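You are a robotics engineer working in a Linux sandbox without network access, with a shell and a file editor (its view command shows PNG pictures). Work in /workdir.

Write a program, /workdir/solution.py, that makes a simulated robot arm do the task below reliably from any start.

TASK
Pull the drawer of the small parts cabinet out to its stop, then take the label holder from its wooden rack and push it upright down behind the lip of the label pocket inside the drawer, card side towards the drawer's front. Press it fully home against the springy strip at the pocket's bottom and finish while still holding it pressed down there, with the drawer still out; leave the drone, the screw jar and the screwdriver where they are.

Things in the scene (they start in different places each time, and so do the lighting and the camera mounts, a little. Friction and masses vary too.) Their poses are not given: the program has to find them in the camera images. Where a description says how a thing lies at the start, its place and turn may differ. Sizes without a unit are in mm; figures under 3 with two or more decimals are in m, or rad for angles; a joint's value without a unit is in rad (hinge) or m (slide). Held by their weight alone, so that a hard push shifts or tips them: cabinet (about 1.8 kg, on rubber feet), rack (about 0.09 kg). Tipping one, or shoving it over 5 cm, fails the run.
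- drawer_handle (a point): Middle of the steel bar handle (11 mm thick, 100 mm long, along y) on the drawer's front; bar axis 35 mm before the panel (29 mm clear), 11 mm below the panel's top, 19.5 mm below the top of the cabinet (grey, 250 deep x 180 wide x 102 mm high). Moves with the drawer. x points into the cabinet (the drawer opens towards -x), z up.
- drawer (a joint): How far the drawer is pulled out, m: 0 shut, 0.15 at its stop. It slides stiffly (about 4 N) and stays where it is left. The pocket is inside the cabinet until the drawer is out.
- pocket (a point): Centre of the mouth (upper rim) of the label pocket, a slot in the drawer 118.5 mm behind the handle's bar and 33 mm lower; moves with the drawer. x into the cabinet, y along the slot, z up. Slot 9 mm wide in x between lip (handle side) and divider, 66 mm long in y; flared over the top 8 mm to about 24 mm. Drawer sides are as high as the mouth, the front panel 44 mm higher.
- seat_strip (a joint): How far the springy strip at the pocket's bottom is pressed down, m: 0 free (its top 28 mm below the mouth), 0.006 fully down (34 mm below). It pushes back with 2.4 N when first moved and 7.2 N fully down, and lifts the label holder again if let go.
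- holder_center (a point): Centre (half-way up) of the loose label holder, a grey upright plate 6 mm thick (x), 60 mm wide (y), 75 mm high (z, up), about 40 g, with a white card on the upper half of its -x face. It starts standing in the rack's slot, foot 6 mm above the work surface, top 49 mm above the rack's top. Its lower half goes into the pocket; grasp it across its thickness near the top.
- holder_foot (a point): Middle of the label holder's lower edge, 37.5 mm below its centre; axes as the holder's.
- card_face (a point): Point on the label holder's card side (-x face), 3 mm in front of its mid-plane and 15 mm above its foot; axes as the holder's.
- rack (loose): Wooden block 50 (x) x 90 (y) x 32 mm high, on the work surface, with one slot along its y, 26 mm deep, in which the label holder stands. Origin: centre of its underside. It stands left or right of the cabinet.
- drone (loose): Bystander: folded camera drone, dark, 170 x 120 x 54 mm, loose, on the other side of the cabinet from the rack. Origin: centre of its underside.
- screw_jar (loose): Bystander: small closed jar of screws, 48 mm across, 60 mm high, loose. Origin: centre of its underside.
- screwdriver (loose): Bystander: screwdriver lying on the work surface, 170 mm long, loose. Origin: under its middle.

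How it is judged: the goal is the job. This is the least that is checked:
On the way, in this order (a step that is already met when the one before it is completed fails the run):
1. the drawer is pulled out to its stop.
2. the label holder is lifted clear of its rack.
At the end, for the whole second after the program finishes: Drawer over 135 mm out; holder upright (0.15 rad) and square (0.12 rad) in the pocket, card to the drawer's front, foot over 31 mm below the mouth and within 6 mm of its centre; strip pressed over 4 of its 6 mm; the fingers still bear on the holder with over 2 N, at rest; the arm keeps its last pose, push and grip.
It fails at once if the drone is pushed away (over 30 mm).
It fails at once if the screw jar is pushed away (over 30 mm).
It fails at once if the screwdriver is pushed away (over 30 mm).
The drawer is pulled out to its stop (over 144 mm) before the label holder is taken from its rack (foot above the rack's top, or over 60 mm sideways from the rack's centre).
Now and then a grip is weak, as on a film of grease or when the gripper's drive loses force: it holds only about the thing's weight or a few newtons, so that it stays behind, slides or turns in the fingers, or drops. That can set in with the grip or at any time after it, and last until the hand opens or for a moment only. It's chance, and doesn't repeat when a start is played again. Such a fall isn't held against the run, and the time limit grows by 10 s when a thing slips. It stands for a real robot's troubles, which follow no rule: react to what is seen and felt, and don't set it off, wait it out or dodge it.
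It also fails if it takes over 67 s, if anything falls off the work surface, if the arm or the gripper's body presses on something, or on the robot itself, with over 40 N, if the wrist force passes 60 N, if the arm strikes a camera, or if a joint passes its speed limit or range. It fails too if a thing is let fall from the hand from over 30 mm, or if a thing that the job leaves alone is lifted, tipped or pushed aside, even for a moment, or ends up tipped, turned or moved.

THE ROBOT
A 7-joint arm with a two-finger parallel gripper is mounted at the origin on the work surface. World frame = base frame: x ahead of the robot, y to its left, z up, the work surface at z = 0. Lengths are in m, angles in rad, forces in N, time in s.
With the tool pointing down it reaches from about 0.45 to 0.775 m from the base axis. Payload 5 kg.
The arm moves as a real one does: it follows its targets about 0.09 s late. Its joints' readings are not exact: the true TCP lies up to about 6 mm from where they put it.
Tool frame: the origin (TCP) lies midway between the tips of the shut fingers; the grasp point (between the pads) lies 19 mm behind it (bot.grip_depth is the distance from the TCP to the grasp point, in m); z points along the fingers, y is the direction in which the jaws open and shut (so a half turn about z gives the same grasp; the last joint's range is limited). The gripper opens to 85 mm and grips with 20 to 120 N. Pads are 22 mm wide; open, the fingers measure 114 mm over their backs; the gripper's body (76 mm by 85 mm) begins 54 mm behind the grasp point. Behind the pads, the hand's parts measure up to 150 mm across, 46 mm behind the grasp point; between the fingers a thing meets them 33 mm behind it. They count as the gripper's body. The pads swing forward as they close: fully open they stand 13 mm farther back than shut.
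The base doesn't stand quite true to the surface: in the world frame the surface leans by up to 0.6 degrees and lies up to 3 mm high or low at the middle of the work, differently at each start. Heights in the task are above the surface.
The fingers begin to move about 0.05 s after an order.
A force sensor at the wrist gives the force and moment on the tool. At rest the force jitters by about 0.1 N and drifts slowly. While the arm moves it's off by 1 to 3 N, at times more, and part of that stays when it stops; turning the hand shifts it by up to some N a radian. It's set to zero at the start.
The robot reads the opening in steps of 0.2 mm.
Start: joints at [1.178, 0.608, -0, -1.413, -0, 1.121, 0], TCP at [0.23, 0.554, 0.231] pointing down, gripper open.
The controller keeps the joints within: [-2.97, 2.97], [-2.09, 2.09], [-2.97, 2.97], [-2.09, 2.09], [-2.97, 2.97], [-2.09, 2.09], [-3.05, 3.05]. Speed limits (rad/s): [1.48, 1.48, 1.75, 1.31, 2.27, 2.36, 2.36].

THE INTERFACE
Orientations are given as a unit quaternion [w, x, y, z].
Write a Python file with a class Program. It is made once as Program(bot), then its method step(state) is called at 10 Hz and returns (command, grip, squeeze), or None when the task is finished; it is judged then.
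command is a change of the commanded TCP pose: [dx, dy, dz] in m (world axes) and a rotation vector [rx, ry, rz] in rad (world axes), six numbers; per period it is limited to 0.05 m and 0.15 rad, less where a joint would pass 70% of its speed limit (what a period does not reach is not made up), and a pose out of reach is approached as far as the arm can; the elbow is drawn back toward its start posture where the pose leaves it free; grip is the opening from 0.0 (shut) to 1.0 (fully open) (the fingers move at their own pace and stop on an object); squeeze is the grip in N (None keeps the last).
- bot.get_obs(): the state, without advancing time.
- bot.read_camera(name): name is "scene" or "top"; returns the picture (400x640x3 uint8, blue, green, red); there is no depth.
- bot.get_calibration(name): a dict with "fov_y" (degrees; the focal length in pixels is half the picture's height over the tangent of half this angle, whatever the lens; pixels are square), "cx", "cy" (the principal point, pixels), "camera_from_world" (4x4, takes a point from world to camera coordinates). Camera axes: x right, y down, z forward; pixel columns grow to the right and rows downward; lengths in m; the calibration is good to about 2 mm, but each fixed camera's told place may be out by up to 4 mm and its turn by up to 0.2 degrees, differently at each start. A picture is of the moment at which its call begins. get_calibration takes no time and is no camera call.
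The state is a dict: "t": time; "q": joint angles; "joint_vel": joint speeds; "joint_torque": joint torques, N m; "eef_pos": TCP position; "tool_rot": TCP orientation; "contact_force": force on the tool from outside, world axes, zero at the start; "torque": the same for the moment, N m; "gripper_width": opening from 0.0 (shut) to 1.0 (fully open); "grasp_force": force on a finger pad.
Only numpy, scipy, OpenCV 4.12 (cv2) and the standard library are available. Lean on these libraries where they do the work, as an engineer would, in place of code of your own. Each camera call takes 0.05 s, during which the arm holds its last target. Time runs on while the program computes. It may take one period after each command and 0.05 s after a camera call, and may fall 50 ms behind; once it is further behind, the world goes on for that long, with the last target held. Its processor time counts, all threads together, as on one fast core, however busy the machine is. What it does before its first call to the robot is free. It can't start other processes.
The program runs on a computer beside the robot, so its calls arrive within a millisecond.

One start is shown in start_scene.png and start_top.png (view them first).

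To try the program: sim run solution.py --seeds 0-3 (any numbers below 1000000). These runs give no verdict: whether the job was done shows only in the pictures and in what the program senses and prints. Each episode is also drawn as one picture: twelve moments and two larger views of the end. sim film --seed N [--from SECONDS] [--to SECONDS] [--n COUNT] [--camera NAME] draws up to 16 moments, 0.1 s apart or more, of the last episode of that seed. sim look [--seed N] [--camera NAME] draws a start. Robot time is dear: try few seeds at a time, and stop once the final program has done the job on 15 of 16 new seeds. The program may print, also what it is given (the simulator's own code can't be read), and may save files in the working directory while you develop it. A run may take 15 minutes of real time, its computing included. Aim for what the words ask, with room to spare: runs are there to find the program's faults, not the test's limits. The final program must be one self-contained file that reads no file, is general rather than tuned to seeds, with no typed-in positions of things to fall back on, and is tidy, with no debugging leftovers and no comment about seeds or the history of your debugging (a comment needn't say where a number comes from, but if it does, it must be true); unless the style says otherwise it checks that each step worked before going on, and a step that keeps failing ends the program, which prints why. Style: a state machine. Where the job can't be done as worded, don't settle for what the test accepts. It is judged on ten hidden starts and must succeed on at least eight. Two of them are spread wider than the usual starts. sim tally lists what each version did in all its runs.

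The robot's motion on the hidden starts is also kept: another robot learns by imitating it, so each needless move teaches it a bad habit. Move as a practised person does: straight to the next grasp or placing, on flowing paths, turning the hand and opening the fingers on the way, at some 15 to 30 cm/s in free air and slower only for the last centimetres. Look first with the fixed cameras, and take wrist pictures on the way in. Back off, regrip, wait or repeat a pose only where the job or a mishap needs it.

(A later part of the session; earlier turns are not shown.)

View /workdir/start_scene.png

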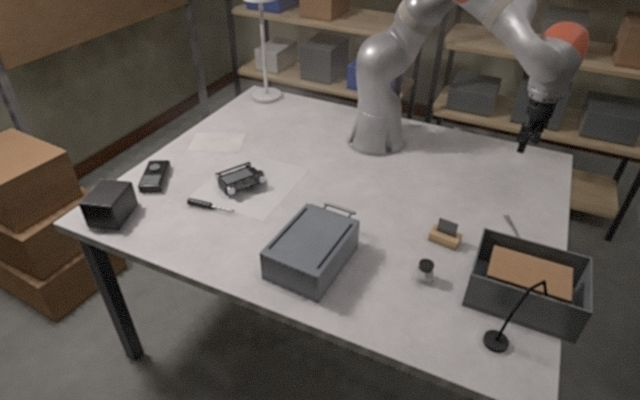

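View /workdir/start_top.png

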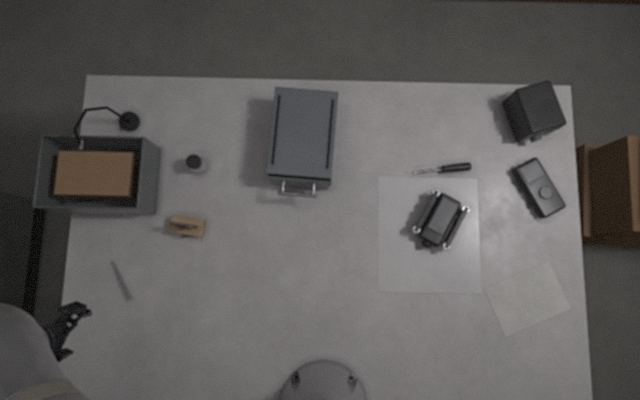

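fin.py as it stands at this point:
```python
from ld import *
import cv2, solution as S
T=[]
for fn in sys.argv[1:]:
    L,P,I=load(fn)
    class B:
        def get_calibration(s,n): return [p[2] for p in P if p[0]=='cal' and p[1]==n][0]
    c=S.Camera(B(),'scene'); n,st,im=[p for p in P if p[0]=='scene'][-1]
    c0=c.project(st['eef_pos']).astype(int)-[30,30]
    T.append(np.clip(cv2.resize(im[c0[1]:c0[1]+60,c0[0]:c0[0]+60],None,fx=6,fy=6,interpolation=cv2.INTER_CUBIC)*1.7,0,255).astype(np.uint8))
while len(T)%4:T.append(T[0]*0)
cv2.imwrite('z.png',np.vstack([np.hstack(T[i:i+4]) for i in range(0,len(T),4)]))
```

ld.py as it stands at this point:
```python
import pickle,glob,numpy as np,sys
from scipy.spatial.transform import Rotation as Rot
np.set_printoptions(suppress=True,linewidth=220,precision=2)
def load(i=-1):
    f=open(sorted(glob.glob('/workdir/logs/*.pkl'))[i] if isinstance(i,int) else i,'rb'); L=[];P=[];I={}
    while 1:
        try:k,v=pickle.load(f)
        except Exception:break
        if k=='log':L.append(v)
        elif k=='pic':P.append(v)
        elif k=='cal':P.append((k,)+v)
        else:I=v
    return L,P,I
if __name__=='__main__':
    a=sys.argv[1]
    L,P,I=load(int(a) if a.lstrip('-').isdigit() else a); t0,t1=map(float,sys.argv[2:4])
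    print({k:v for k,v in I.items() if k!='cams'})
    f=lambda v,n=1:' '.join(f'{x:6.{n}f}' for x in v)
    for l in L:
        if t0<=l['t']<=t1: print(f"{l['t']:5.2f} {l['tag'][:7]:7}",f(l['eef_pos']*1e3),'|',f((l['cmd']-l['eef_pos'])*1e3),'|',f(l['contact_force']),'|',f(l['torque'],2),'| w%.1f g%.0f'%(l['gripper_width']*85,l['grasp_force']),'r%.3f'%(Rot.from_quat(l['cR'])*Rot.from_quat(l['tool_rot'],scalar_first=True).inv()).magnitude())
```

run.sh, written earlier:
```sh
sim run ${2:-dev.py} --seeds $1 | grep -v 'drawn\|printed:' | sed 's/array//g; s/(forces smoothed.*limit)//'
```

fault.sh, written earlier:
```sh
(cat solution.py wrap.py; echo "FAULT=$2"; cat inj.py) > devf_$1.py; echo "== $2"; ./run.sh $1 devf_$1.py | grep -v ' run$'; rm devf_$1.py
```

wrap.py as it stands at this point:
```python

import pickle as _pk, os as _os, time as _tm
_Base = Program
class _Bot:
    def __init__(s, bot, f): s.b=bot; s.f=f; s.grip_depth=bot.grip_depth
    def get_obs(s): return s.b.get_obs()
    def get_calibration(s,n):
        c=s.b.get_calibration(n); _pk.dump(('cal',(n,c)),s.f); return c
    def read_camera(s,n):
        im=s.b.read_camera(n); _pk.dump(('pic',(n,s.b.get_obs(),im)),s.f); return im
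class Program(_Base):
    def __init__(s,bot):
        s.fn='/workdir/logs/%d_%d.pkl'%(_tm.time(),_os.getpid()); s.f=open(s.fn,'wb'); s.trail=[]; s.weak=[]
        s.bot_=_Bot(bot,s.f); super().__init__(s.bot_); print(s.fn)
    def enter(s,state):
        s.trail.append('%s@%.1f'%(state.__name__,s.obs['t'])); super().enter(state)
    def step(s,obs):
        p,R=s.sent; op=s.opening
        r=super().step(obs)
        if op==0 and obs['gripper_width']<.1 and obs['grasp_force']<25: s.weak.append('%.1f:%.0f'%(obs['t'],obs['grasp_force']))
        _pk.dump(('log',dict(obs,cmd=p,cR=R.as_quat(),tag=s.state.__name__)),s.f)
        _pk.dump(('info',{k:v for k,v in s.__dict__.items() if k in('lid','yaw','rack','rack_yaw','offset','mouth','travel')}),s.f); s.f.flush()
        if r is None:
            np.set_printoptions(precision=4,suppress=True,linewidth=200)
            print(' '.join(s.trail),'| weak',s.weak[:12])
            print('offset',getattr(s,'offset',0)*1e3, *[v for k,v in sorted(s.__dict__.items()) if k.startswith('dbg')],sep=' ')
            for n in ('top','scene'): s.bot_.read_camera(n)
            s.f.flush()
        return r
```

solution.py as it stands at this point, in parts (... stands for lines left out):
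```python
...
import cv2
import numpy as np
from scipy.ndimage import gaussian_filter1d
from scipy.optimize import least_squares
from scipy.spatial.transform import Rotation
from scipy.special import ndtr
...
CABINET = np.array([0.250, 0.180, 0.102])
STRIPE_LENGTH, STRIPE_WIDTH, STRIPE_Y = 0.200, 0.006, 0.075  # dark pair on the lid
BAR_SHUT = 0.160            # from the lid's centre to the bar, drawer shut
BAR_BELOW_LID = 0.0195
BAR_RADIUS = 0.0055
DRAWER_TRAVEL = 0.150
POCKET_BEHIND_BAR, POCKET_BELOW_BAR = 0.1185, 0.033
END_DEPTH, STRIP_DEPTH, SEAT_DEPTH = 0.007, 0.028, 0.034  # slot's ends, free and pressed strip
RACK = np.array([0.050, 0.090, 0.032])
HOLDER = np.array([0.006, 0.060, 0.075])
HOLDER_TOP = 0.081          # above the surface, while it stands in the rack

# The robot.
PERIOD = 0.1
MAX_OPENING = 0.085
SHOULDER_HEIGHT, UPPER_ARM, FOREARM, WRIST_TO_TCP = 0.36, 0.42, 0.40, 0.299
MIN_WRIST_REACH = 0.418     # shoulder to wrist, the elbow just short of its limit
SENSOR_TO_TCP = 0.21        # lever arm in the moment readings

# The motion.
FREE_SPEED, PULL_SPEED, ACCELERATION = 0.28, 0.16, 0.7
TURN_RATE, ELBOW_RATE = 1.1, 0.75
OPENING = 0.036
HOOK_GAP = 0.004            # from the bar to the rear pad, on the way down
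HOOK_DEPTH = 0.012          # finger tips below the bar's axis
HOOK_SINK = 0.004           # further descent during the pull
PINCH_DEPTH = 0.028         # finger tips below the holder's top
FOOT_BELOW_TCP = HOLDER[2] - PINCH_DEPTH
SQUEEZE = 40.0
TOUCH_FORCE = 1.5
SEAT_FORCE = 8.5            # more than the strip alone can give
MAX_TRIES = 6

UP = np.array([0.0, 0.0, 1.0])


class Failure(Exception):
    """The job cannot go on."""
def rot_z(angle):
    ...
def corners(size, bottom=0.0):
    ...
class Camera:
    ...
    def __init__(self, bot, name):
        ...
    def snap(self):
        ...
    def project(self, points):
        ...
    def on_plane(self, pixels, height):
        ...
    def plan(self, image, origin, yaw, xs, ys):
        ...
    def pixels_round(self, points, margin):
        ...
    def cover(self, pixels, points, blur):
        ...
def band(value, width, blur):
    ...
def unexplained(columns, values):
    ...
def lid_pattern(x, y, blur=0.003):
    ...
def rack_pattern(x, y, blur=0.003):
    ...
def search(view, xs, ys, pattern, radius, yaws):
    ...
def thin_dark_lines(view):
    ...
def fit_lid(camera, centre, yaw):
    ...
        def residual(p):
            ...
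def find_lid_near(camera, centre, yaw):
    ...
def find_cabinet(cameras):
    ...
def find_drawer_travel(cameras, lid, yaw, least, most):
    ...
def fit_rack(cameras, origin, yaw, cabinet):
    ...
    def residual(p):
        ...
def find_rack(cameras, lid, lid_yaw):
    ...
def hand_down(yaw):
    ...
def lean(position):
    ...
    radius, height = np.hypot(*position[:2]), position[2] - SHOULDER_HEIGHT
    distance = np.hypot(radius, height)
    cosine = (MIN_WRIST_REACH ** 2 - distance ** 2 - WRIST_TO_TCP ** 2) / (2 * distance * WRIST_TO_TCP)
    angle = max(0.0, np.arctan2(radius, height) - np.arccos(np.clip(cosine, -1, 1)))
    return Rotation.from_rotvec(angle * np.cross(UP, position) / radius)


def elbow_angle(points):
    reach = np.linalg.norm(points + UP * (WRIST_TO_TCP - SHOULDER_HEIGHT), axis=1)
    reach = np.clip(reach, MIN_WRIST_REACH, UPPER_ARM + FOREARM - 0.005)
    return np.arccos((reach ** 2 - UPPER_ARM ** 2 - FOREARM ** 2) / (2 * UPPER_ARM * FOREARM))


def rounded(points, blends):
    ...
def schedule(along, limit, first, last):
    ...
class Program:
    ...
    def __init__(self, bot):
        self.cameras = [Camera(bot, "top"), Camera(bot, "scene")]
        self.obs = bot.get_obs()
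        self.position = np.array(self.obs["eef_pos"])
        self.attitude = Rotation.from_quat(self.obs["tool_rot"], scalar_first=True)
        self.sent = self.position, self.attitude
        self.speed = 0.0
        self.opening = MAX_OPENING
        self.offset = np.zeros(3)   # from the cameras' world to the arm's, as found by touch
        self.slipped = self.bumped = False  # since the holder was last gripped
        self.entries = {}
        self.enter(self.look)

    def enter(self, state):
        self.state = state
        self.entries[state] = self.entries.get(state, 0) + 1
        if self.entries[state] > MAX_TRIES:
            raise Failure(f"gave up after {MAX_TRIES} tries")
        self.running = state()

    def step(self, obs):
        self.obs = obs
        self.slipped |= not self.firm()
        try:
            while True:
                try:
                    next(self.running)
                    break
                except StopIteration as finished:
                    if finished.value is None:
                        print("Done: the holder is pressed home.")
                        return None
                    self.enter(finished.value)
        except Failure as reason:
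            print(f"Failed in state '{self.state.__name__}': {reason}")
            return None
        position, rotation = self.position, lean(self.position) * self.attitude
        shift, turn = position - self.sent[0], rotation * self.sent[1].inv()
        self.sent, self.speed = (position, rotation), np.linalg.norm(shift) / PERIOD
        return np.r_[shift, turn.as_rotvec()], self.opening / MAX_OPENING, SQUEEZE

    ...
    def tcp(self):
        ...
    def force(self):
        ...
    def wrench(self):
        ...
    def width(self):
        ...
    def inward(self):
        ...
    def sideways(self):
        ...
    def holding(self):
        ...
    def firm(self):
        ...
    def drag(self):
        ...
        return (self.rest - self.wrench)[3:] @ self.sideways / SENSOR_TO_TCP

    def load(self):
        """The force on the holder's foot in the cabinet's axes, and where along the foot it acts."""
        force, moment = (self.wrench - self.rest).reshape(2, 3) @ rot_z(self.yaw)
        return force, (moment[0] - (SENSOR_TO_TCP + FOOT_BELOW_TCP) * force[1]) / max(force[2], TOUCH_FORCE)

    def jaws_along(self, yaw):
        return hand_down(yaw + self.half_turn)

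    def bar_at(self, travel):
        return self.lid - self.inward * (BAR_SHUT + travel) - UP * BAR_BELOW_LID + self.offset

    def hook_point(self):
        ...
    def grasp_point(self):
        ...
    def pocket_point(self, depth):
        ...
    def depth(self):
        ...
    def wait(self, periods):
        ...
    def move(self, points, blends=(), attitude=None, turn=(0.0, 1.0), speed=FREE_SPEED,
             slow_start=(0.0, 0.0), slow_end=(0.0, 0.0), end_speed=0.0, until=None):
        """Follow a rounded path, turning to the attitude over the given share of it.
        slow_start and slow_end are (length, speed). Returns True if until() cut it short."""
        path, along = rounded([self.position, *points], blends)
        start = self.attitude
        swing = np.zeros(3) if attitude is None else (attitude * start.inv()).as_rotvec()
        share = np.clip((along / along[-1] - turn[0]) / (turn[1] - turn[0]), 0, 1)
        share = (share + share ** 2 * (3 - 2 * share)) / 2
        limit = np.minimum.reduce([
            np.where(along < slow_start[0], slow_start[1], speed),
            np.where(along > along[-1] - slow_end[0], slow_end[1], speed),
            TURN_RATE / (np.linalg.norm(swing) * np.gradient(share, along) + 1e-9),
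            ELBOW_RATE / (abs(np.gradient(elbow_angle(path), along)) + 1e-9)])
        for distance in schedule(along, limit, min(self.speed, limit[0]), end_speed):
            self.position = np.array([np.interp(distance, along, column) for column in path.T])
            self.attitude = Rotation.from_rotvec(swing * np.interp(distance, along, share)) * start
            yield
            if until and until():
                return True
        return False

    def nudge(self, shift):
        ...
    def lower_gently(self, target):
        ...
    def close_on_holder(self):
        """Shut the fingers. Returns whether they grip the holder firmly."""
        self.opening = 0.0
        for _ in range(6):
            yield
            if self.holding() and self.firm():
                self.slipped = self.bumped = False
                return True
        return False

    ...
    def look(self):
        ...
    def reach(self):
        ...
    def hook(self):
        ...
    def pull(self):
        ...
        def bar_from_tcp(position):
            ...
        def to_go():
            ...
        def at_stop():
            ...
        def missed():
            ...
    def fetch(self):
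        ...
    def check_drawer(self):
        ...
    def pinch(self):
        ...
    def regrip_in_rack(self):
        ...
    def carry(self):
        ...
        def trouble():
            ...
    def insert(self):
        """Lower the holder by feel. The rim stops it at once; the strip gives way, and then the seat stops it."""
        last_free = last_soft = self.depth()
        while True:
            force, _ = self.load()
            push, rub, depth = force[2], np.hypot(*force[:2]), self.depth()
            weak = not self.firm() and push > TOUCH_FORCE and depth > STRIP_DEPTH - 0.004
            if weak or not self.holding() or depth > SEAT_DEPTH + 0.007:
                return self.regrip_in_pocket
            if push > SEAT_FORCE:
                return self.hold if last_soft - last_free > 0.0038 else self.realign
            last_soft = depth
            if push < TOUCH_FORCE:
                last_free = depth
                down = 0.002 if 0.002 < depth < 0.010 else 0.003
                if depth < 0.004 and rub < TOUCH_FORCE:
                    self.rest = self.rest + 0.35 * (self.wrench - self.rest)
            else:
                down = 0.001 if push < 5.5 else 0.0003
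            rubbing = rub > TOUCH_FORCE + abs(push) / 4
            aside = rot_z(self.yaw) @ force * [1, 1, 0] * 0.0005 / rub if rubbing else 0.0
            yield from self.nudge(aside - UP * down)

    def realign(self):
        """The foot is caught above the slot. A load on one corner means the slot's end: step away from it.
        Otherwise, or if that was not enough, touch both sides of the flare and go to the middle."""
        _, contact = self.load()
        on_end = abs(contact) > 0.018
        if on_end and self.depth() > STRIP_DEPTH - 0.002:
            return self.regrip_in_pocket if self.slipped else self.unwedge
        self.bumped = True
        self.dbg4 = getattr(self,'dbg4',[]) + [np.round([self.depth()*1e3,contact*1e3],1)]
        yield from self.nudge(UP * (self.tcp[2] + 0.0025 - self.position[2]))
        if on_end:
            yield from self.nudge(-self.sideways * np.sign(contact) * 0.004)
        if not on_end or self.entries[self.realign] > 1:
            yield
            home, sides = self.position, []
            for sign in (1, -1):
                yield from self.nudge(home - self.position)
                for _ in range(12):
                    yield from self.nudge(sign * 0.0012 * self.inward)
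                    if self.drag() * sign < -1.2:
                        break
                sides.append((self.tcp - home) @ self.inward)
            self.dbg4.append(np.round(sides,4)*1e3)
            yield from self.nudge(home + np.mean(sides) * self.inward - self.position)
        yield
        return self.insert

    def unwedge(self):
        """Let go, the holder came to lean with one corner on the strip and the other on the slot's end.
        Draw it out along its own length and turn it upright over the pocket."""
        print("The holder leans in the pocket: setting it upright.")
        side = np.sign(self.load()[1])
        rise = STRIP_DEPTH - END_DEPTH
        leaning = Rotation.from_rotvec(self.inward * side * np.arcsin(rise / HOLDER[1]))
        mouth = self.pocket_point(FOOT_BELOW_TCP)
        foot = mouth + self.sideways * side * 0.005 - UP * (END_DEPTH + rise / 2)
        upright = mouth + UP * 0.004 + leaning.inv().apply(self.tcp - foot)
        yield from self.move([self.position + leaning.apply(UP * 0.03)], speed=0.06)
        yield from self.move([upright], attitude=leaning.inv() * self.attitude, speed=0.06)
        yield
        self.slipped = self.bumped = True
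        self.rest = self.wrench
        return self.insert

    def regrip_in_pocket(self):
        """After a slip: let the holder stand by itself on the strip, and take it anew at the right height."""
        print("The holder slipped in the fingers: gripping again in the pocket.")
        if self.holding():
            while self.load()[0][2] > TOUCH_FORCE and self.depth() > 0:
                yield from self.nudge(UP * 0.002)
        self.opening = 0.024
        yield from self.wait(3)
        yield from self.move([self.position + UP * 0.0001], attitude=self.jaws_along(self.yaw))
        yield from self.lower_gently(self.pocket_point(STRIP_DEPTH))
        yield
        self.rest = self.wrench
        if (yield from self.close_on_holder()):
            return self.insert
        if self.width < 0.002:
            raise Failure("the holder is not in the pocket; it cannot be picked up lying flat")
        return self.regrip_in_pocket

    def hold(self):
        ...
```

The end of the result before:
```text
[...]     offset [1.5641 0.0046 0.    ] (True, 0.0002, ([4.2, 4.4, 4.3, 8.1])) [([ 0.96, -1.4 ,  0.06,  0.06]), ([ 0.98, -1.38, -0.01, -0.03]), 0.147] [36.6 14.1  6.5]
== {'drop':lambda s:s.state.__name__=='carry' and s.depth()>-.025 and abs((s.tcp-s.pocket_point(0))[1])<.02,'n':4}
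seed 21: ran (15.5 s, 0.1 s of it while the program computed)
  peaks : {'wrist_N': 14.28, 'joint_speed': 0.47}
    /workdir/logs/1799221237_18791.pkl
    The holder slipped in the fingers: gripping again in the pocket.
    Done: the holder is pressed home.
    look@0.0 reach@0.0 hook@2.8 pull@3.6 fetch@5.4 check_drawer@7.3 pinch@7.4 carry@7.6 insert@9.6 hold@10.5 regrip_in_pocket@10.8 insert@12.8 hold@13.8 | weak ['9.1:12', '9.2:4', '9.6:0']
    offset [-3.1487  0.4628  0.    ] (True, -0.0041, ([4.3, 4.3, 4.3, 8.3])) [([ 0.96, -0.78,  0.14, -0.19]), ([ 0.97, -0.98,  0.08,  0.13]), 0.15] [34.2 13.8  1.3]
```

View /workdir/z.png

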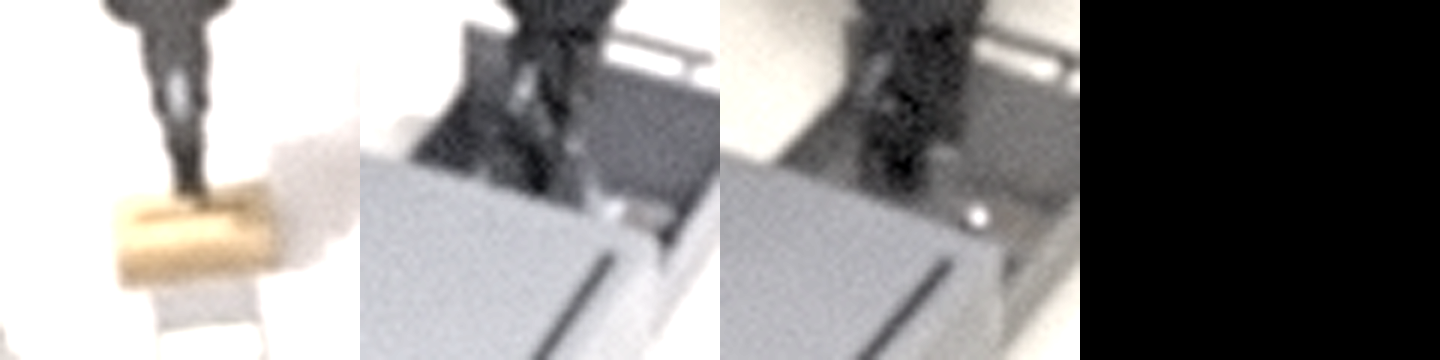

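```bash
cd /workdir; sed -i 's/^                return self.hold if last_soft/                self.dbg6=round((last_soft-last_free)*1e3,1)\n&/' solution.py
D="'drop':lambda s:s.state.__name__=='carry' and s.depth()>-.025 and abs((s.tcp-s.pocket_point(0))[1])<.02,'n':4"
./fault.sh 21 "{'pocket':[0,.003,0],$D}" > o1 & ./fault.sh 17 "{'pocket':[0,-.007,0],'drop':lambda s:s.state.__name__=='insert' and s.depth()>.002,'n':9}" >o2 & ./fault.sh 18 "{'pocket':[0,.006,0],'drop':lambda s:s.state.__name__=='insert' and s.depth()>.002,'n':9}" > o3 ; wait; cat o1 o2 o3;  python3 fin.py $(cat o1 o2 o3 | grep logs/)
```

View /workdir/z.png

```text
== {'pocket':[0,.003,0],'drop':lambda s:s.state.__name__=='carry' and s.depth()>-.025 and abs((s.tcp-s.pocket_point(0))[1])<.02,'n':4}
seed 21: ran (15.5 s, 0.1 s of it while the program computed)
  peaks : {'wrist_N': 14.27, 'joint_speed': 0.47}
    /workdir/logs/1799221267_21624.pkl
    The holder slipped in the fingers: gripping again in the pocket.
    Done: the holder is pressed home.
    look@0.0 reach@0.0 hook@2.8 pull@3.6 fetch@5.4 check_drawer@7.3 pinch@7.4 carry@7.6 insert@9.6 hold@10.5 regrip_in_pocket@10.8 insert@12.8 hold@13.8 | weak ['9.6:0']
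    offset [-2.7106  3.4306  0.    ] (True, -0.0041, ([4.3, 4.3, 4.3, 8.3])) [([ 0.96, -0.78,  0.14, -0.19]), ([ 0.97, -0.98,  0.08,  0.13]), 0.15] [34.2 13.4 -0.7] 5.8
== {'pocket':[0,-.007,0],'drop':lambda s:s.state.__name__=='insert' and s.depth()>.002,'n':9}
seed 17: ran (21.1 s, 0.1 s of it while the program computed)
  peaks : {'wrist_N': 18.82, 'joint_speed': 0.66}
    /workdir/logs/1799221267_21625.pkl
    The holder slipped in the fingers: gripping again in the pocket.
    The holder leans in the pocket: setting it upright.
    Failed in state 'insert': gave up after 6 tries
    look@0.0 reach@0.0 hook@3.0 pull@3.8 fetch@5.6 check_drawer@7.8 pinch@7.9 carry@8.1 insert@10.2 realign@11.6 regrip_in_pocket@11.6 insert@12.7 realign@12.8 unwedge@12.8 insert@14.0 realign@14.5 insert@15.7 realign@15.8 insert@17.0 realign@17.2 insert@18.4 realign@18.5 insert@19.7 | weak ['10.7:0']
    offset [-0.0647 -7.0044  0.    ] (True, -0.0017, ([4.3, 4.2, 4.4, 7.5])) [([ 0.97, -2.04,  0.17,  0.01]), ([ 0.98, -1.96,  0.15,  0.01]), 0.149] [([ 18.1, -26.5]), ([ 2.4, -1.1]), ([ 16.5, -29.3]), ([ 1.4, -2.4]), ([ 17.2, -39.5]), ([ 1.5, -2.2]), ([ 15.5, -36.9]), ([ 1.5, -2.3])] 0.0
== {'pocket':[0,.006,0],'drop':lambda s:s.state.__name__=='insert' and s.depth()>.002,'n':9}
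seed 18: ran (21.29 s, 0.09 s of it while the program computed)
  peaks : {'wrist_N': 17.25, 'joint_speed': 0.7}
    /workdir/logs/1799221267_21623.pkl
    The holder slipped in the fingers: gripping again in the pocket.
    The holder leans in the pocket: setting it upright.
    Failed in state 'insert': gave up after 6 tries
    look@0.0 reach@0.0 hook@2.8 pull@3.6 fetch@5.3 check_drawer@7.9 pinch@8.0 carry@8.2 insert@10.7 realign@12.1 regrip_in_pocket@12.1 insert@13.2 realign@13.3 unwedge@13.3 insert@14.5 realign@14.9 insert@16.0 realign@16.2 insert@17.3 realign@17.5 insert@18.6 realign@18.8 insert@19.9 | weak ['11.2:0']
    offset [0.3574 6.015  0.    ] (True, -0.0021, ([4.3, 4.4, 4.3, 8.4])) [([ 0.97, -1.73,  0.27,  0.21]), ([ 0.95, -1.24,  0.21, -0.31]), 0.15] [([15.7,  8.8]), ([ 2.2, -1.4]), ([16.7, 10. ]), ([ 2. , -1.4]), ([17., 15.]), ([ 1.2, -2.5]), ([17.2, 16.4]), ([ 2.1, -1.4])] 0.9
```

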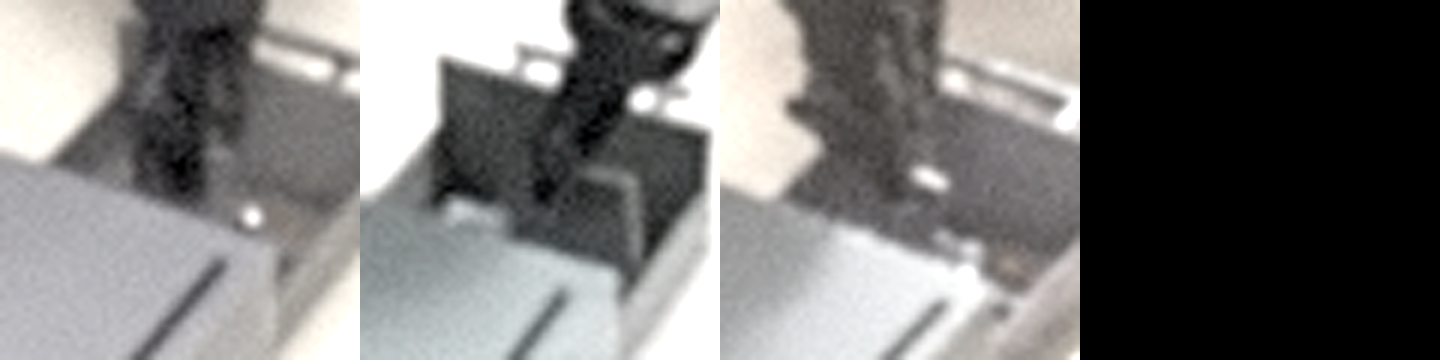

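```bash
cd /workdir; python3 - <<'EOF'
s=open('solution.py').read()
def rep(a,b):
    global s
    assert a in s,a
    s=s.replace(a,b)
a=s.index("        force, moment = (self.wrench"); b=s.index("    def jaws_along")
s=s[:a]+'''        force, moment = (self.wrench - self.rest).reshape(2, 3)
        lever = self.attitude.apply([0, 0, SENSOR_TO_TCP]) + self.to_foot
        contact = (moment - np.cross(lever, force)) @ self.inward / max(force[2], TOUCH_FORCE)
        return force @ rot_z(self.yaw), contact

'''+s[b:]
rep("                self.slipped = self.bumped = False\n","                self.to_foot = -UP * FOOT_BELOW_TCP\n                self.slipped = self.bumped = False\n")
rep("        self.slipped = self.bumped = False  #","        self.to_foot = -UP * FOOT_BELOW_TCP  # from the TCP to the foot of the holder in hand\n        self.slipped = self.bumped = False  #")
rep('''        foot = mouth + self.sideways * side * 0.005 - UP * (END_DEPTH + rise / 2)
        upright = mouth + UP * 0.004 + leaning.inv().apply(self.tcp - foot)
''','''        self.to_foot = leaning.inv().apply(mouth - UP * (END_DEPTH + rise / 2) - self.tcp)
''')
rep("self.move([upright], attitude","self.move([mouth + UP * 0.004 - self.to_foot], attitude")
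rep("MAX_TRIES = 6","MAX_TRIES, MAX_INSERT_TRIES = 4, 9")
rep('''        if self.entries[state] > MAX_TRIES:
            raise Failure(f"gave up after {MAX_TRIES} tries")
''','''        allowed = MAX_INSERT_TRIES if state in (self.hook, self.insert, self.realign) else MAX_TRIES
        if self.entries[state] > allowed:
            raise Failure(f"gave up after {allowed} tries")
''')
s=s.replace("MAX_INSERT_TRIES","MAX_FEELING_TRIES")
open('solution.py','w').write(s)
EOF
./fault.sh 17 "{'pocket':[0,-.007,0],'drop':lambda s:s.state.__name__=='insert' and s.depth()>.002,'n':9}" >o2 & ./fault.sh 18 "{'pocket':[0,.006,0],'drop':lambda s:s.state.__name__=='insert' and s.depth()>.002,'n':9}" > o3 ; wait; cat o2 o3;  python3 fin.py $(cat o2 o3 | grep logs/)
```

View /workdir/z.png

```text
== {'pocket':[0,-.007,0],'drop':lambda s:s.state.__name__=='insert' and s.depth()>.002,'n':9}
seed 17: ran (27.4 s, 0.1 s of it while the program computed)
  peaks : {'wrist_N': 37.68, 'joint_speed': 0.7}
    /workdir/logs/1799221304_23978.pkl
    Weak grip at the rack: gripping again.
    The holder slipped in the fingers: gripping again in the pocket.
    The holder leans in the pocket: setting it upright.
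    Failed in state 'insert': gave up after 9 tries
    look@0.0 reach@0.0 hook@3.0 pull@3.8 fetch@5.6 check_drawer@7.8 pinch@7.9 carry@8.1 regrip_in_rack@8.4 pinch@9.9 carry@10.2 insert@12.3 realign@13.7 regrip_in_pocket@13.7 insert@14.8 realign@14.9 unwedge@14.9 insert@16.1 realign@16.5 insert@17.7 realign@17.9 insert@19.1 realign@19.3 insert@20.5 realign@20.7 insert@21.9 realign@22.1 insert@23.3 realign@23.5 insert@24.7 realign@24.9 insert@26.0 | weak ['8.4:20', '8.5:19', '8.6:19', '8.7:19', '12.8:0']
    offset [-0.0647 -7.0044  0.    ] (True, -0.0017, ([4.3, 4.2, 4.4, 7.5])) [([ 0.97, -2.04,  0.17,  0.01]), ([ 0.98, -1.96,  0.15,  0.01]), 0.149] [([17.9, 48.8]), ([ 2.2, -1.2]), ([18.1, 46.3]), ([ 1.3, -2.4]), ([18.9, 53.8]), ([ 2.3, -1.2]), ([19., 50.]), ([ 1.3, -2.4]), ([19.8, 61.7]), ([ 2.2, -1.2]), ([20. , 64.2]), ([ 1.4, -2.4]), ([20.2, 61.7]), ([ 1.4, -1.4])] 0.9
== {'pocket':[0,.006,0],'drop':lambda s:s.state.__name__=='insert' and s.depth()>.002,'n':9}
seed 18: ran (17.89 s, 0.09 s of it while the program computed)
  peaks : {'wrist_N': 33.44, 'joint_speed': 0.7}
    /workdir/logs/1799221304_23981.pkl
    The holder slipped in the fingers: gripping again in the pocket.
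    The holder leans in the pocket: setting it upright.
    The holder slipped in the fingers: gripping again in the pocket.
    Failed in state 'regrip_in_pocket': the holder is not in the pocket; it cannot be picked up lying flat
    look@0.0 reach@0.0 hook@2.8 pull@3.6 fetch@5.3 check_drawer@7.9 pinch@8.0 carry@8.2 insert@10.7 realign@12.1 regrip_in_pocket@12.1 insert@13.2 realign@13.3 unwedge@13.3 insert@14.5 regrip_in_pocket@14.5 | weak ['11.2:0', '13.5:3', '13.6:1', '13.7:1', '13.8:1', '13.9:1', '14.0:1', '14.1:9', '14.2:11', '14.3:16', '14.4:14', '14.5:14']
    offset [0.3574 6.015  0.    ] (True, -0.0021, ([4.3, 4.4, 4.3, 8.4])) [([ 0.97, -1.73,  0.27,  0.21]), ([ 0.95, -1.24,  0.21, -0.31]), 0.15] 0.0
```

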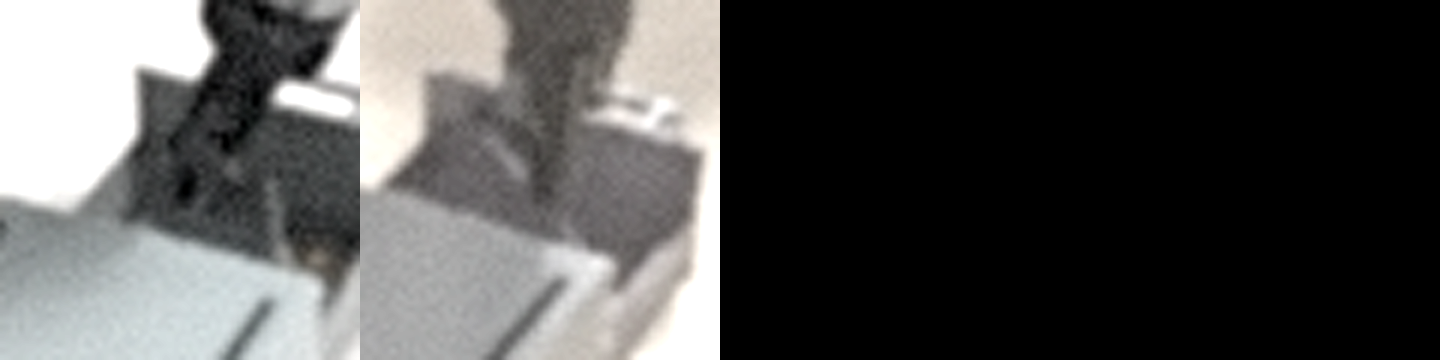

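```bash
cd /workdir; python3 ld.py logs/1799221304_23978.pkl 14.6 17 | cut -c1-150; python3 - <<'EOF'
from ld import *
L,P,I=load('logs/1799220975_8207.pkl')
lim=np.array([1.48,1.48,1.75,1.31,2.27,2.36,2.36])
for l in L:
    r=abs(l['joint_vel'])/lim
    if r.max()>.4: print(round(l['t'],1),l['tag'],r.round(2),l['q'].round(2),((l['cmd']-l['eef_pos'])*1e3).round(1))
EOF
```

```text
{'offset': array([-0.  , -0.01,  0.  ]), 'lid': array([0.73, 0.  , 0.1 ]), 'yaw': np.float64(-0.04701419554111732), 'travel': np.float64(0.14899516039
14.60 regrip_  534.8    6.6   67.9 |    0.0    0.0   -0.1 |    0.1   -0.1    0.1 |   0.02  -0.01   0.00 | w24.1 g0 r0.000
14.70 regrip_  534.9    6.6   67.8 |    0.0    0.0   -0.0 |    0.2   -0.3   -0.3 |   0.01  -0.01  -0.02 | w18.2 g0 r0.000
14.80 insert   534.9    6.6   67.8 |   -0.0    0.0   -0.0 |    0.2   -0.2    0.6 |  -0.05  -0.02  -0.00 | w5.3 g43 r0.000
14.90 unwedge  535.0    6.5   67.0 |   -0.1    0.1   -2.2 |   -1.6   -2.5   11.4 |  -0.36   0.30   0.01 | w5.3 g45 r0.000
15.00 unwedge  535.0    5.9   66.8 |   -0.2   -1.1    2.6 |    0.3    0.7    2.6 |   0.20  -0.04   0.00 | w5.3 g44 r0.000
15.10 unwedge  534.7    4.4   70.7 |   -0.0   -1.5    3.9 |    0.4    0.3   -0.1 |  -0.02   0.02   0.02 | w5.3 g43 r0.000
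15.20 unwedge  534.6    2.5   75.8 |   -0.1   -1.5    4.0 |   -0.2    0.0   -0.2 |  -0.01  -0.00   0.01 | w5.3 g43 r0.000
15.30 unwedge  534.6    0.5   81.0 |   -0.1   -1.5    4.0 |   -0.5   -0.6   -0.3 |  -0.00  -0.00   0.03 | w5.3 g43 r0.000
15.40 unwedge  534.5   -1.4   86.2 |   -0.1   -1.5    4.0 |    0.3    0.1   -0.4 |  -0.01   0.01   0.01 | w5.3 g43 r0.000
15.50 unwedge  534.5   -3.1   90.6 |   -0.1   -0.9    2.3 |   -0.1   -0.2    0.0 |  -0.02  -0.04   0.00 | w5.3 g43 r0.000
15.60 unwedge  534.4   -3.0   92.1 |    0.2    3.6   -0.5 |   -0.2   -2.1    0.3 |  -0.10  -0.00   0.00 | w5.3 g43 r0.036
15.70 unwedge  534.3    1.3   90.8 |    0.5    4.6   -0.7 |   -0.4   -1.2   -0.3 |   0.06  -0.01  -0.00 | w5.3 g43 r0.068
15.80 unwedge  534.4    6.6   89.1 |    0.8    4.5   -0.5 |   -0.2   -0.3    0.7 |   0.18  -0.04   0.01 | w5.3 g43 r0.080
15.90 unwedge  534.7   11.9   87.6 |    0.7    4.3   -0.6 |    0.2    1.0   -0.3 |   0.30  -0.03   0.00 | w5.3 g43 r0.074
16.00 unwedge  535.2   16.9   86.5 |    0.4    2.1   -0.3 |    0.1    2.3   -0.7 |   0.45  -0.04  -0.01 | w5.3 g43 r0.036
16.10 insert   535.4   18.9   86.1 |    0.2    0.1    0.2 |    0.0    0.7   -0.9 |   0.47  -0.02  -0.01 | w5.3 g43 r0.012
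16.20 insert   535.5   18.8   85.5 |    0.1    0.2   -1.3 |   -0.1    0.2   -0.0 |   0.39  -0.02  -0.00 | w5.3 g43 r0.008
16.30 insert   535.5   18.6   83.4 |    0.1    0.4   -2.2 |    0.2   -0.3   -0.3 |   0.39  -0.01   0.01 | w5.3 g43 r0.008
16.40 insert   535.5   18.6   80.5 |    0.1    0.4   -2.3 |    0.1    0.0    0.2 |   0.41  -0.02  -0.00 | w5.3 g43 r0.008
16.50 realign  535.6   18.4   77.9 |    0.0    0.6   -2.7 |   -4.1   -0.7   20.3 |  -0.63   1.11  -0.19 | w5.3 g46 r0.007
16.60 realign  535.4   18.4   77.4 |    0.2    0.6    3.1 |    1.1   -2.0    7.3 |  -0.43  -0.32   0.06 | w5.3 g44 r0.007
16.70 realign  535.6   17.3   80.1 |   -0.2   -2.4    0.3 |   -0.1    0.8    0.4 |   0.42  -0.02   0.00 | w5.3 g43 r0.008
16.80 realign  535.3   14.9   80.4 |    0.1    0.1    0.0 |   -0.3   -0.5    0.1 |   0.36  -0.01   0.00 | w5.3 g43 r0.008
16.90 realign  535.2   14.6   80.4 |    0.1    0.4    0.0 |    0.2    0.1   -0.5 |   0.40  -0.04   0.03 | w5.3 g43 r0.008
17.00 realign  535.6   14.6   80.4 |    1.0    0.4    0.0 |   -0.4    0.1   -0.3 |   0.40  -0.01   0.01 | w5.3 g43 r0.008
0.6 reach [0.19 0.19 0.   0.41 0.   0.11 0.18] [ 1.13  0.56 -0.   -1.51  0.    1.08 -0.07] [  7.  -16.8  -2.1]
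0.7 reach [0.25 0.21 0.01 0.46 0.   0.12 0.23] [ 1.1   0.53 -0.   -1.57  0.    1.05 -0.12] [  8.  -19.5  -2.4]
0.8 reach [0.27 0.21 0.01 0.44 0.   0.11 0.26] [ 1.06  0.5  -0.   -1.62  0.    1.02 -0.18] [  8.  -19.8  -2.5]
0.9 reach [0.28 0.19 0.01 0.41 0.   0.11 0.28] [ 1.02  0.47 -0.   -1.68  0.    0.99 -0.24] [  8.  -19.8  -2.5]
1.7 reach [0.37 0.03 0.05 0.13 0.02 0.05 0.4 ] [ 0.62  0.33 -0.04 -1.97  0.02  0.84 -0.91] [  8.  -19.8  -2.5]
1.8 reach [0.38 0.   0.05 0.09 0.02 0.05 0.4 ] [ 0.57  0.33 -0.05 -1.98  0.02  0.83 -1.01] [  8.  -19.8  -2.5]
1.9 reach [0.39 0.02 0.05 0.05 0.02 0.04 0.4 ] [ 0.51  0.33 -0.06 -1.99  0.03  0.82 -1.1 ] [  8.  -19.8  -2.5]
2.1 reach [0.4  0.07 0.04 0.02 0.02 0.03 0.39] [ 0.4   0.34 -0.08 -2.    0.04  0.81 -1.29] [  8.  -19.9  -2.5]
6.1 fetch [0.41 0.26 0.04 0.   0.   0.02 0.49] [ 0.01  0.44 -0.07 -2.07  0.04  0.83 -1.69] [ 5.9 16.5  9.6]
6.2 fetch [0.52 0.08 0.03 0.   0.01 0.06 0.62] [ 0.09  0.42 -0.08 -2.07  0.04  0.83 -1.56] [ 3.8 20.5  1.6]
6.3 fetch [0.53 0.03 0.05 0.   0.02 0.09 0.66] [ 0.16  0.41 -0.09 -2.07  0.05  0.81 -1.41] [ 3.5 20.8  0.4]
6.4 fetch [0.51 0.02 0.04 0.   0.03 0.12 0.67] [ 0.24  0.41 -0.1  -2.07  0.05  0.78 -1.25] [ 3.6 20.9  0.3]
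6.5 fetch [0.5  0.02 0.06 0.   0.04 0.15 0.65] [ 0.31  0.4  -0.11 -2.07  0.06  0.75 -1.09] [ 3.6 20.8  0.3]
6.6 fetch [0.46 0.01 0.05 0.   0.04 0.17 0.61] [ 0.38  0.4  -0.11 -2.07  0.07  0.71 -0.94] [ 3.6 20.8  0.4]
6.7 fetch [0.41 0.1  0.04 0.2  0.03 0.02 0.56] [ 0.45  0.41 -0.12 -2.06  0.08  0.69 -0.8 ] [ 3.9 21.   0.3]
6.8 fetch [0.37 0.21 0.03 0.3  0.04 0.02 0.47] [ 0.51  0.43 -0.13 -2.03  0.08  0.69 -0.68] [ 3.6 20.4 -3.4]
8.4 carry [0.38 0.24 0.07 0.01 0.06 0.15 0.48] [ 0.5   0.42 -0.1  -1.96  0.06  0.76 -0.7 ] [  4.5 -17.3  11. ]
8.5 carry [0.45 0.1  0.06 0.02 0.04 0.05 0.59] [ 0.44  0.4  -0.09 -1.96  0.05  0.78 -0.82] [  5.3 -20.2   3.5]
8.6 carry [0.49 0.02 0.07 0.01 0.03 0.01 0.64] [ 0.37  0.39 -0.08 -1.96  0.04  0.79 -0.97] [  5.5 -20.6   0.3]
8.7 carry [0.49 0.01 0.07 0.03 0.03 0.01 0.65] [ 0.3   0.39 -0.07 -1.96  0.04  0.79 -1.12] [  5.6 -20.6   0. ]
8.8 carry [0.47 0.03 0.06 0.06 0.02 0.01 0.63] [ 0.23  0.39 -0.06 -1.96  0.03  0.79 -1.28] [  5.6 -20.6  -0. ]
8.9 carry [0.46 0.06 0.04 0.1  0.02 0.02 0.59] [ 0.16  0.4  -0.05 -1.95  0.03  0.8  -1.42] [  5.7 -20.6  -0. ]
9.0 carry [0.43 0.1  0.04 0.12 0.01 0.   0.52] [ 0.09  0.41 -0.04 -1.93  0.02  0.8  -1.55] [  5.6 -20.4  -2.2]
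```

```bash
cd /workdir; python3 - <<'EOF'
s=open('solution.py').read()
def rep(a,b):
    global s
    assert a in s,a
    s=s.replace(a,b)
a=s.index("    def unwedge"); b=s.index("    def regrip_in_pocket")
s=s[:a]+s[b:]
rep('''            return self.regrip_in_pocket if self.slipped else self.unwedge
''','''            if self.entries.get(self.regrip_in_pocket, 0) > 1:
                raise Failure("the holder is wedged crooked on the slot's end")
            return self.regrip_in_pocket
''')
rep("END_DEPTH, STRIP_DEPTH, SEAT_DEPTH = 0.007, 0.028, 0.034  # slot's ends, free and pressed strip","STRIP_DEPTH, SEAT_DEPTH = 0.028, 0.034  # the strip's top below the mouth: free, fully down")
rep("                self.to_foot = -UP * FOOT_BELOW_TCP\n","")
rep("        self.to_foot = -UP * FOOT_BELOW_TCP  # from the TCP to the foot of the holder in hand\n","")
a=s.index("        force, moment = (self.wrench"); b=s.index("    def jaws_along")
s=s[:a]+'''        force, moment = (self.wrench - self.rest).reshape(2, 3) @ rot_z(self.yaw)
        return force, (moment[0] - (SENSOR_TO_TCP + FOOT_BELOW_TCP) * force[1]) / max(force[2], TOUCH_FORCE)

'''+s[b:]
rep("TURN_RATE, ELBOW_RATE = 1.1, 0.75","TURN_RATE, ELBOW_RATE, LAST_JOINT_RATE = 1.1, 0.75, 1.45")
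rep('''            ELBOW_RATE / (abs(np.gradient(elbow_angle(path), along)) + 1e-9)])
''','''            ELBOW_RATE / (abs(np.gradient(elbow_angle(path), along)) + 1e-9),
            LAST_JOINT_RATE / (abs(np.gradient(last_joint, along)) + 1e-9)])
''')
rep("        limit = np.minimum.reduce([","        last_joint = np.arctan2(path[:, 1], path[:, 0]) - swing[2] * share\n        limit = np.minimum.reduce([")
rep('''        position, rotation = self.position, lean(self.position) * self.attitude
        shift, turn = position - self.sent[0], rotation * self.sent[1].inv()
        self.sent, self.speed = (position, rotation), np.linalg.norm(shift) / PERIOD
        return np.r_[shift, turn.as_rotvec()], self.opening / MAX_OPENING, SQUEEZE
''','''        pose = self.position, lean(self.position) * self.attitude
        change = difference(pose, self.sent)
        self.sent, self.speed = pose, np.linalg.norm(change[:3]) / PERIOD
        self.recent = [self.recent[1], change + shortfall]
        return self.recent[1], self.opening / MAX_OPENING, SQUEEZE

    def shortfall(self):
        """Motion that the controller dropped: what the arm is behind by, beyond its usual lag."""
        measured = self.tcp, Rotation.from_quat(self.obs["tool_rot"], scalar_first=True)
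        behind = (difference(self.sent, measured) - LAG @ self.recent).reshape(2, 3)
        pace = np.linalg.norm(np.reshape(self.recent, (2, 2, 3)), axis=2).max(0)
        beyond_doubt = np.linalg.norm(behind, axis=1) > [0.001, 0.005] + 0.2 * pace
        return (behind * beyond_doubt[:, None]).ravel() * (np.linalg.norm(self.force) < 5)
''')
rep('''        self.obs = obs
        self.slipped |= not self.firm()
''','''        on_time = obs["t"] - self.obs["t"] < 1.1 * PERIOD
        self.obs = obs
        self.slipped |= not self.firm()
        shortfall = self.shortfall() * on_time
''')
rep("        self.speed = 0.0\n","        self.recent = np.zeros((2, 6))      # the last two commands\n        self.speed = 0.0\n")
rep("def elbow_angle(points):",'''def difference(pose, other):
    """The shift and rotation vector that lead from the other pose to this one."""
    return np.r_[pose[0] - other[0], (pose[1] * other[1].inv()).as_rotvec()]


def elbow_angle(points):''')
rep("SENSOR_TO_TCP = 0.21 ","LAG = np.array([0.075, 0.695])  # shares of the last two commands not yet carried out\nSENSOR_TO_TCP = 0.21 ")
open('solution.py','w').write(s)
w=open('wrap.py').read()
w=w.replace("    def step(s,obs):","    def shortfall(s):\n        r=super().shortfall()\n        if r.any(): s.dbg9=getattr(s,'dbg9',['SHORT'])+[round(s.obs['t'],1),(r*1e3).round(1)]\n        return r\n    def step(s,obs):",1)
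w=w.replace("obs['grasp_force']<25","obs['grasp_force']<32")
open('wrap.py','w').write(w)
EOF
cat solution.py wrap.py > dev.py; ./run.sh 25 | tee o.txt; grep -q Done o.txt && ./run.sh 26-36 | tee -a o.txt
```

```text
seed 25: ran (13.7 s, 0.1 s of it while the program computed)
  peaks : {'wrist_N': 13.2, 'joint_speed': 0.46}
    /workdir/logs/1799221383_25547.pkl
    Done: the holder is pressed home.
    look@0.0 reach@0.0 hook@3.0 pull@3.8 fetch@5.7 check_drawer@7.6 pinch@7.7 carry@7.9 insert@9.9 hold@12.0 | weak []
    offset [ 0.3399 -0.015   0.    ] (True, -0.0018, ([4.7, 4.7, 4.6, 7.4])) [([ 0.98, -2.39,  0.13, -0.02]), ([ 0.98, -1.85,  0.12,  0.03]), 0.15] [35.6 13.5  9.6] 7.5
1 run
seed 26: ran (14.01 s, 0.11 s of it while the program computed)
  peaks : {'wrist_N': 16.2, 'joint_speed': 0.5}
    /workdir/logs/1799221393_26547.pkl
    Done: the holder is pressed home.
    look@0.0 reach@0.0 hook@3.0 pull@3.8 fetch@5.5 check_drawer@7.8 pinch@7.9 carry@8.1 insert@10.5 hold@12.3 | weak []
    offset [-0.0444 -0.0024  0.    ] (True, -0.0017, ([4.6, 4.6, 4.7, 8.5])) [([ 0.94, -2.32, -0.03, -0.08]), ([ 0.97, -0.96,  0.07,  0.15]), 0.146] [37.3 16.2 -9.3] 6.2
seed 27: ran (13.01 s, 0.11 s of it while the program computed)
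  peaks : {'wrist_N': 12.47, 'joint_speed': 0.39}
    /workdir/logs/1799221393_26548.pkl
    Done: the holder is pressed home.
    look@0.0 reach@0.0 hook@3.3 pull@4.1 fetch@5.8 check_drawer@7.4 pinch@7.5 carry@7.7 insert@9.4 hold@11.3 | weak []
    offset [-0.7836  0.0511  0.    ] (True, -0.0024, ([4.1, 4.1, 4.1, 9.4])) [([ 0.97, -1.68,  0.13,  0.12]), ([ 0.98, -1.55,  0.14, -0.1 ]), 0.149] [ 35.6  12.8 -10.7] 7.5
seed 28: ran (13.42 s, 0.12 s of it while the program computed)
  peaks : {'wrist_N': 16.25, 'joint_speed': 0.38}
    /workdir/logs/1799221393_26551.pkl
    Done: the holder is pressed home.
    look@0.0 reach@0.0 hook@3.0 pull@3.8 fetch@5.5 check_drawer@7.4 pinch@7.5 carry@7.7 insert@9.9 hold@11.7 | weak []
    offset [ 1.4845 -0.2502  0.    ] (True, -0.0003, ([4. , 4.2, 4.1, 8.9])) [([ 0.96, -1.84,  0.39,  0.22]), ([ 0.97, -1.69,  0.31, -0.15]), 0.15] [37.2 16.4 -5.3] 6.1
seed 29: ran (19.52 s, 0.12 s of it while the program computed)
  peaks : {'wrist_N': 17.58, 'joint_speed': 0.5}
    /workdir/logs/1799221393_26550.pkl
    The holder slipped in the fingers: gripping again in the pocket.
    Done: the holder is pressed home.
    look@0.0 reach@0.0 hook@3.4 pull@4.2 fetch@6.1 check_drawer@8.6 pinch@8.7 carry@8.9 insert@11.5 realign@12.4 insert@12.7 realign@12.9 insert@14.1 hold@15.2 regrip_in_pocket@15.5 insert@17.0 hold@17.8 | weak ['9.2:21', '9.3:20', '9.4:20', '9.5:20', '9.6:20', '9.7:20', '9.8:20', '9.9:20', '10.0:20', '10.1:20', '10.2:20', '10.3:20']
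    offset [-1.9448  0.1707  0.    ] (True, -0.0039, ([4.2, 4.3, 4.2, 7.7])) [([ 0.93, -2.02,  0.3 ,  0.19]), ([ 0.93, -1.86,  0.19,  0.1 ]), 0.146] [34.3 14.7  0.1] [([15.3, 32.3]), ([15.5, 35. ]), ([ 2.4, -1.1])] 5.9
seed 30: ran (14.4 s, 0.1 s of it while the program computed)
  peaks : {'wrist_N': 12.79, 'joint_speed': 0.44}
    /workdir/logs/1799221402_27862.pkl
    Done: the holder is pressed home.
    look@0.0 reach@0.0 hook@3.2 pull@4.0 fetch@5.8 check_drawer@8.1 pinch@8.2 carry@8.4 insert@10.7 hold@12.7 | weak []
    offset [0.648  0.0229 0.    ] (True, -0.0017, ([4.3, 4.3, 4.4, 7.9])) [([ 0.95, -1.98,  0.03,  0.33]), ([ 0.95, -2.79,  0.11, -0.18]), 0.146] [ 37.9  13.6 -11.4] 6.8
seed 31: ran (13.5 s, 0.1 s of it while the program computed)
  peaks : {'wrist_N': 12.7, 'joint_speed': 0.56}
    /workdir/logs/1799221402_27895.pkl
    Done: the holder is pressed home.
    look@0.0 reach@0.0 hook@3.0 pull@3.8 fetch@5.7 check_drawer@7.5 pinch@7.6 carry@7.8 insert@9.7 hold@11.8 | weak []
    offset [-2.7542  0.0314  0.    ] (True, -0.0039, ([4.4, 4.3, 4.4, 9.1])) [([ 0.91, -0.74,  0.01,  0.11]), ([ 0.92, -1.5 , -0.2 , -0.1 ]), 0.141] [36.9 13.6 14. ] 8.8
seed 32: ran (13.01 s, 0.11 s of it while the program computed)
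  peaks : {'wrist_N': 15.35, 'joint_speed': 0.48}
    /workdir/logs/1799221403_27899.pkl
    Done: the holder is pressed home.
    look@0.0 reach@0.0 hook@3.1 pull@3.9 fetch@5.5 check_drawer@7.4 pinch@7.5 carry@7.7 insert@9.6 hold@11.3 | weak []
    offset [ 0.6978 -0.044   0.    ] (True, -0.0003, ([4.3, 4.3, 4.3, 7.8])) [([ 0.88, -1.14,  0.08,  0.09]), ([ 0.91, -0.77,  0.02,  0.04]), 0.149] [34.2 16.1  6. ] 6.2
seed 33: ran (14.12 s, 0.12 s of it while the program computed)
  peaks : {'wrist_N': 16.27, 'joint_speed': 0.57}
    /workdir/logs/1799221408_28543.pkl
    Done: the holder is pressed home.
    look@0.0 reach@0.0 hook@3.0 pull@3.8 fetch@5.7 check_drawer@7.8 pinch@7.9 carry@8.1 insert@10.1 hold@12.4 | weak []
    offset [-1.6258  0.1423  0.    ] (True, -0.0037, ([4.8, 4.9, 4.9, 7.7])) [([ 0.88, -2.15,  0.32, -0.21]), ([ 0.87, -2.  ,  0.26,  0.21]), 0.15] [34.1 16.9  9.6] 9.1
seed 34: ran (13.19 s, 0.09 s of it while the program computed)
  peaks : {'wrist_N': 13.99, 'joint_speed': 0.43}
    /workdir/logs/1799221412_29235.pkl
    Done: the holder is pressed home.
    look@0.0 reach@0.0 hook@2.9 pull@3.7 fetch@5.6 check_drawer@7.4 pinch@7.5 carry@7.7 insert@9.6 hold@11.5 | weak []
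    offset [-1.7202 -0.099   0.    ] (True, -0.0036, ([4.9, 4.9, 4.9, 9.3])) [([ 0.96, -1.68, -0.12, -0.07]), ([ 0.97, -2.04, -0.12,  0.07]), 0.15] [33.  14.3  3.3] 7.9
seed 35: ran (13.61 s, 0.11 s of it while the program computed)
  peaks : {'wrist_N': 13.56, 'joint_speed': 0.54}
    /workdir/logs/1799221412_29238.pkl
    Done: the holder is pressed home.
    look@0.0 reach@0.0 hook@3.1 pull@3.9 fetch@5.9 check_drawer@7.8 pinch@7.9 carry@8.1 insert@9.9 hold@11.9 | weak []
    offset [-1.9423 -0.3127  0.    ] (True, -0.0038, ([4.4, 4.3, 4.5, 8.4])) [([ 0.93, -1.65, -0.17,  0.15]), ([ 0.94, -1.87, -0.4 ,  0.04]), 0.147] [35.2 14.   0.5] 7.1
seed 36: ran (13.8 s, 0.1 s of it while the program computed)
  peaks : {'wrist_N': 17.34, 'joint_speed': 0.57}
    /workdir/logs/1799221412_29241.pkl
    Done: the holder is pressed home.
    look@0.0 reach@0.0 hook@2.6 pull@3.4 fetch@4.7 check_drawer@7.4 pinch@7.5 carry@7.7 insert@10.3 hold@12.1 | weak []
    offset [ 9.8812 -0.3413  0.    ] (True, 0.0101, ([5.2, 5.3, 5.1, 7.8])) [([ 0.97, -0.  , -0.04, -0.11]), ([ 0.97,  0.38, -0.03, -0.01]), 0.141] [34.6 17.6  3.5] 6.6
11 run
```

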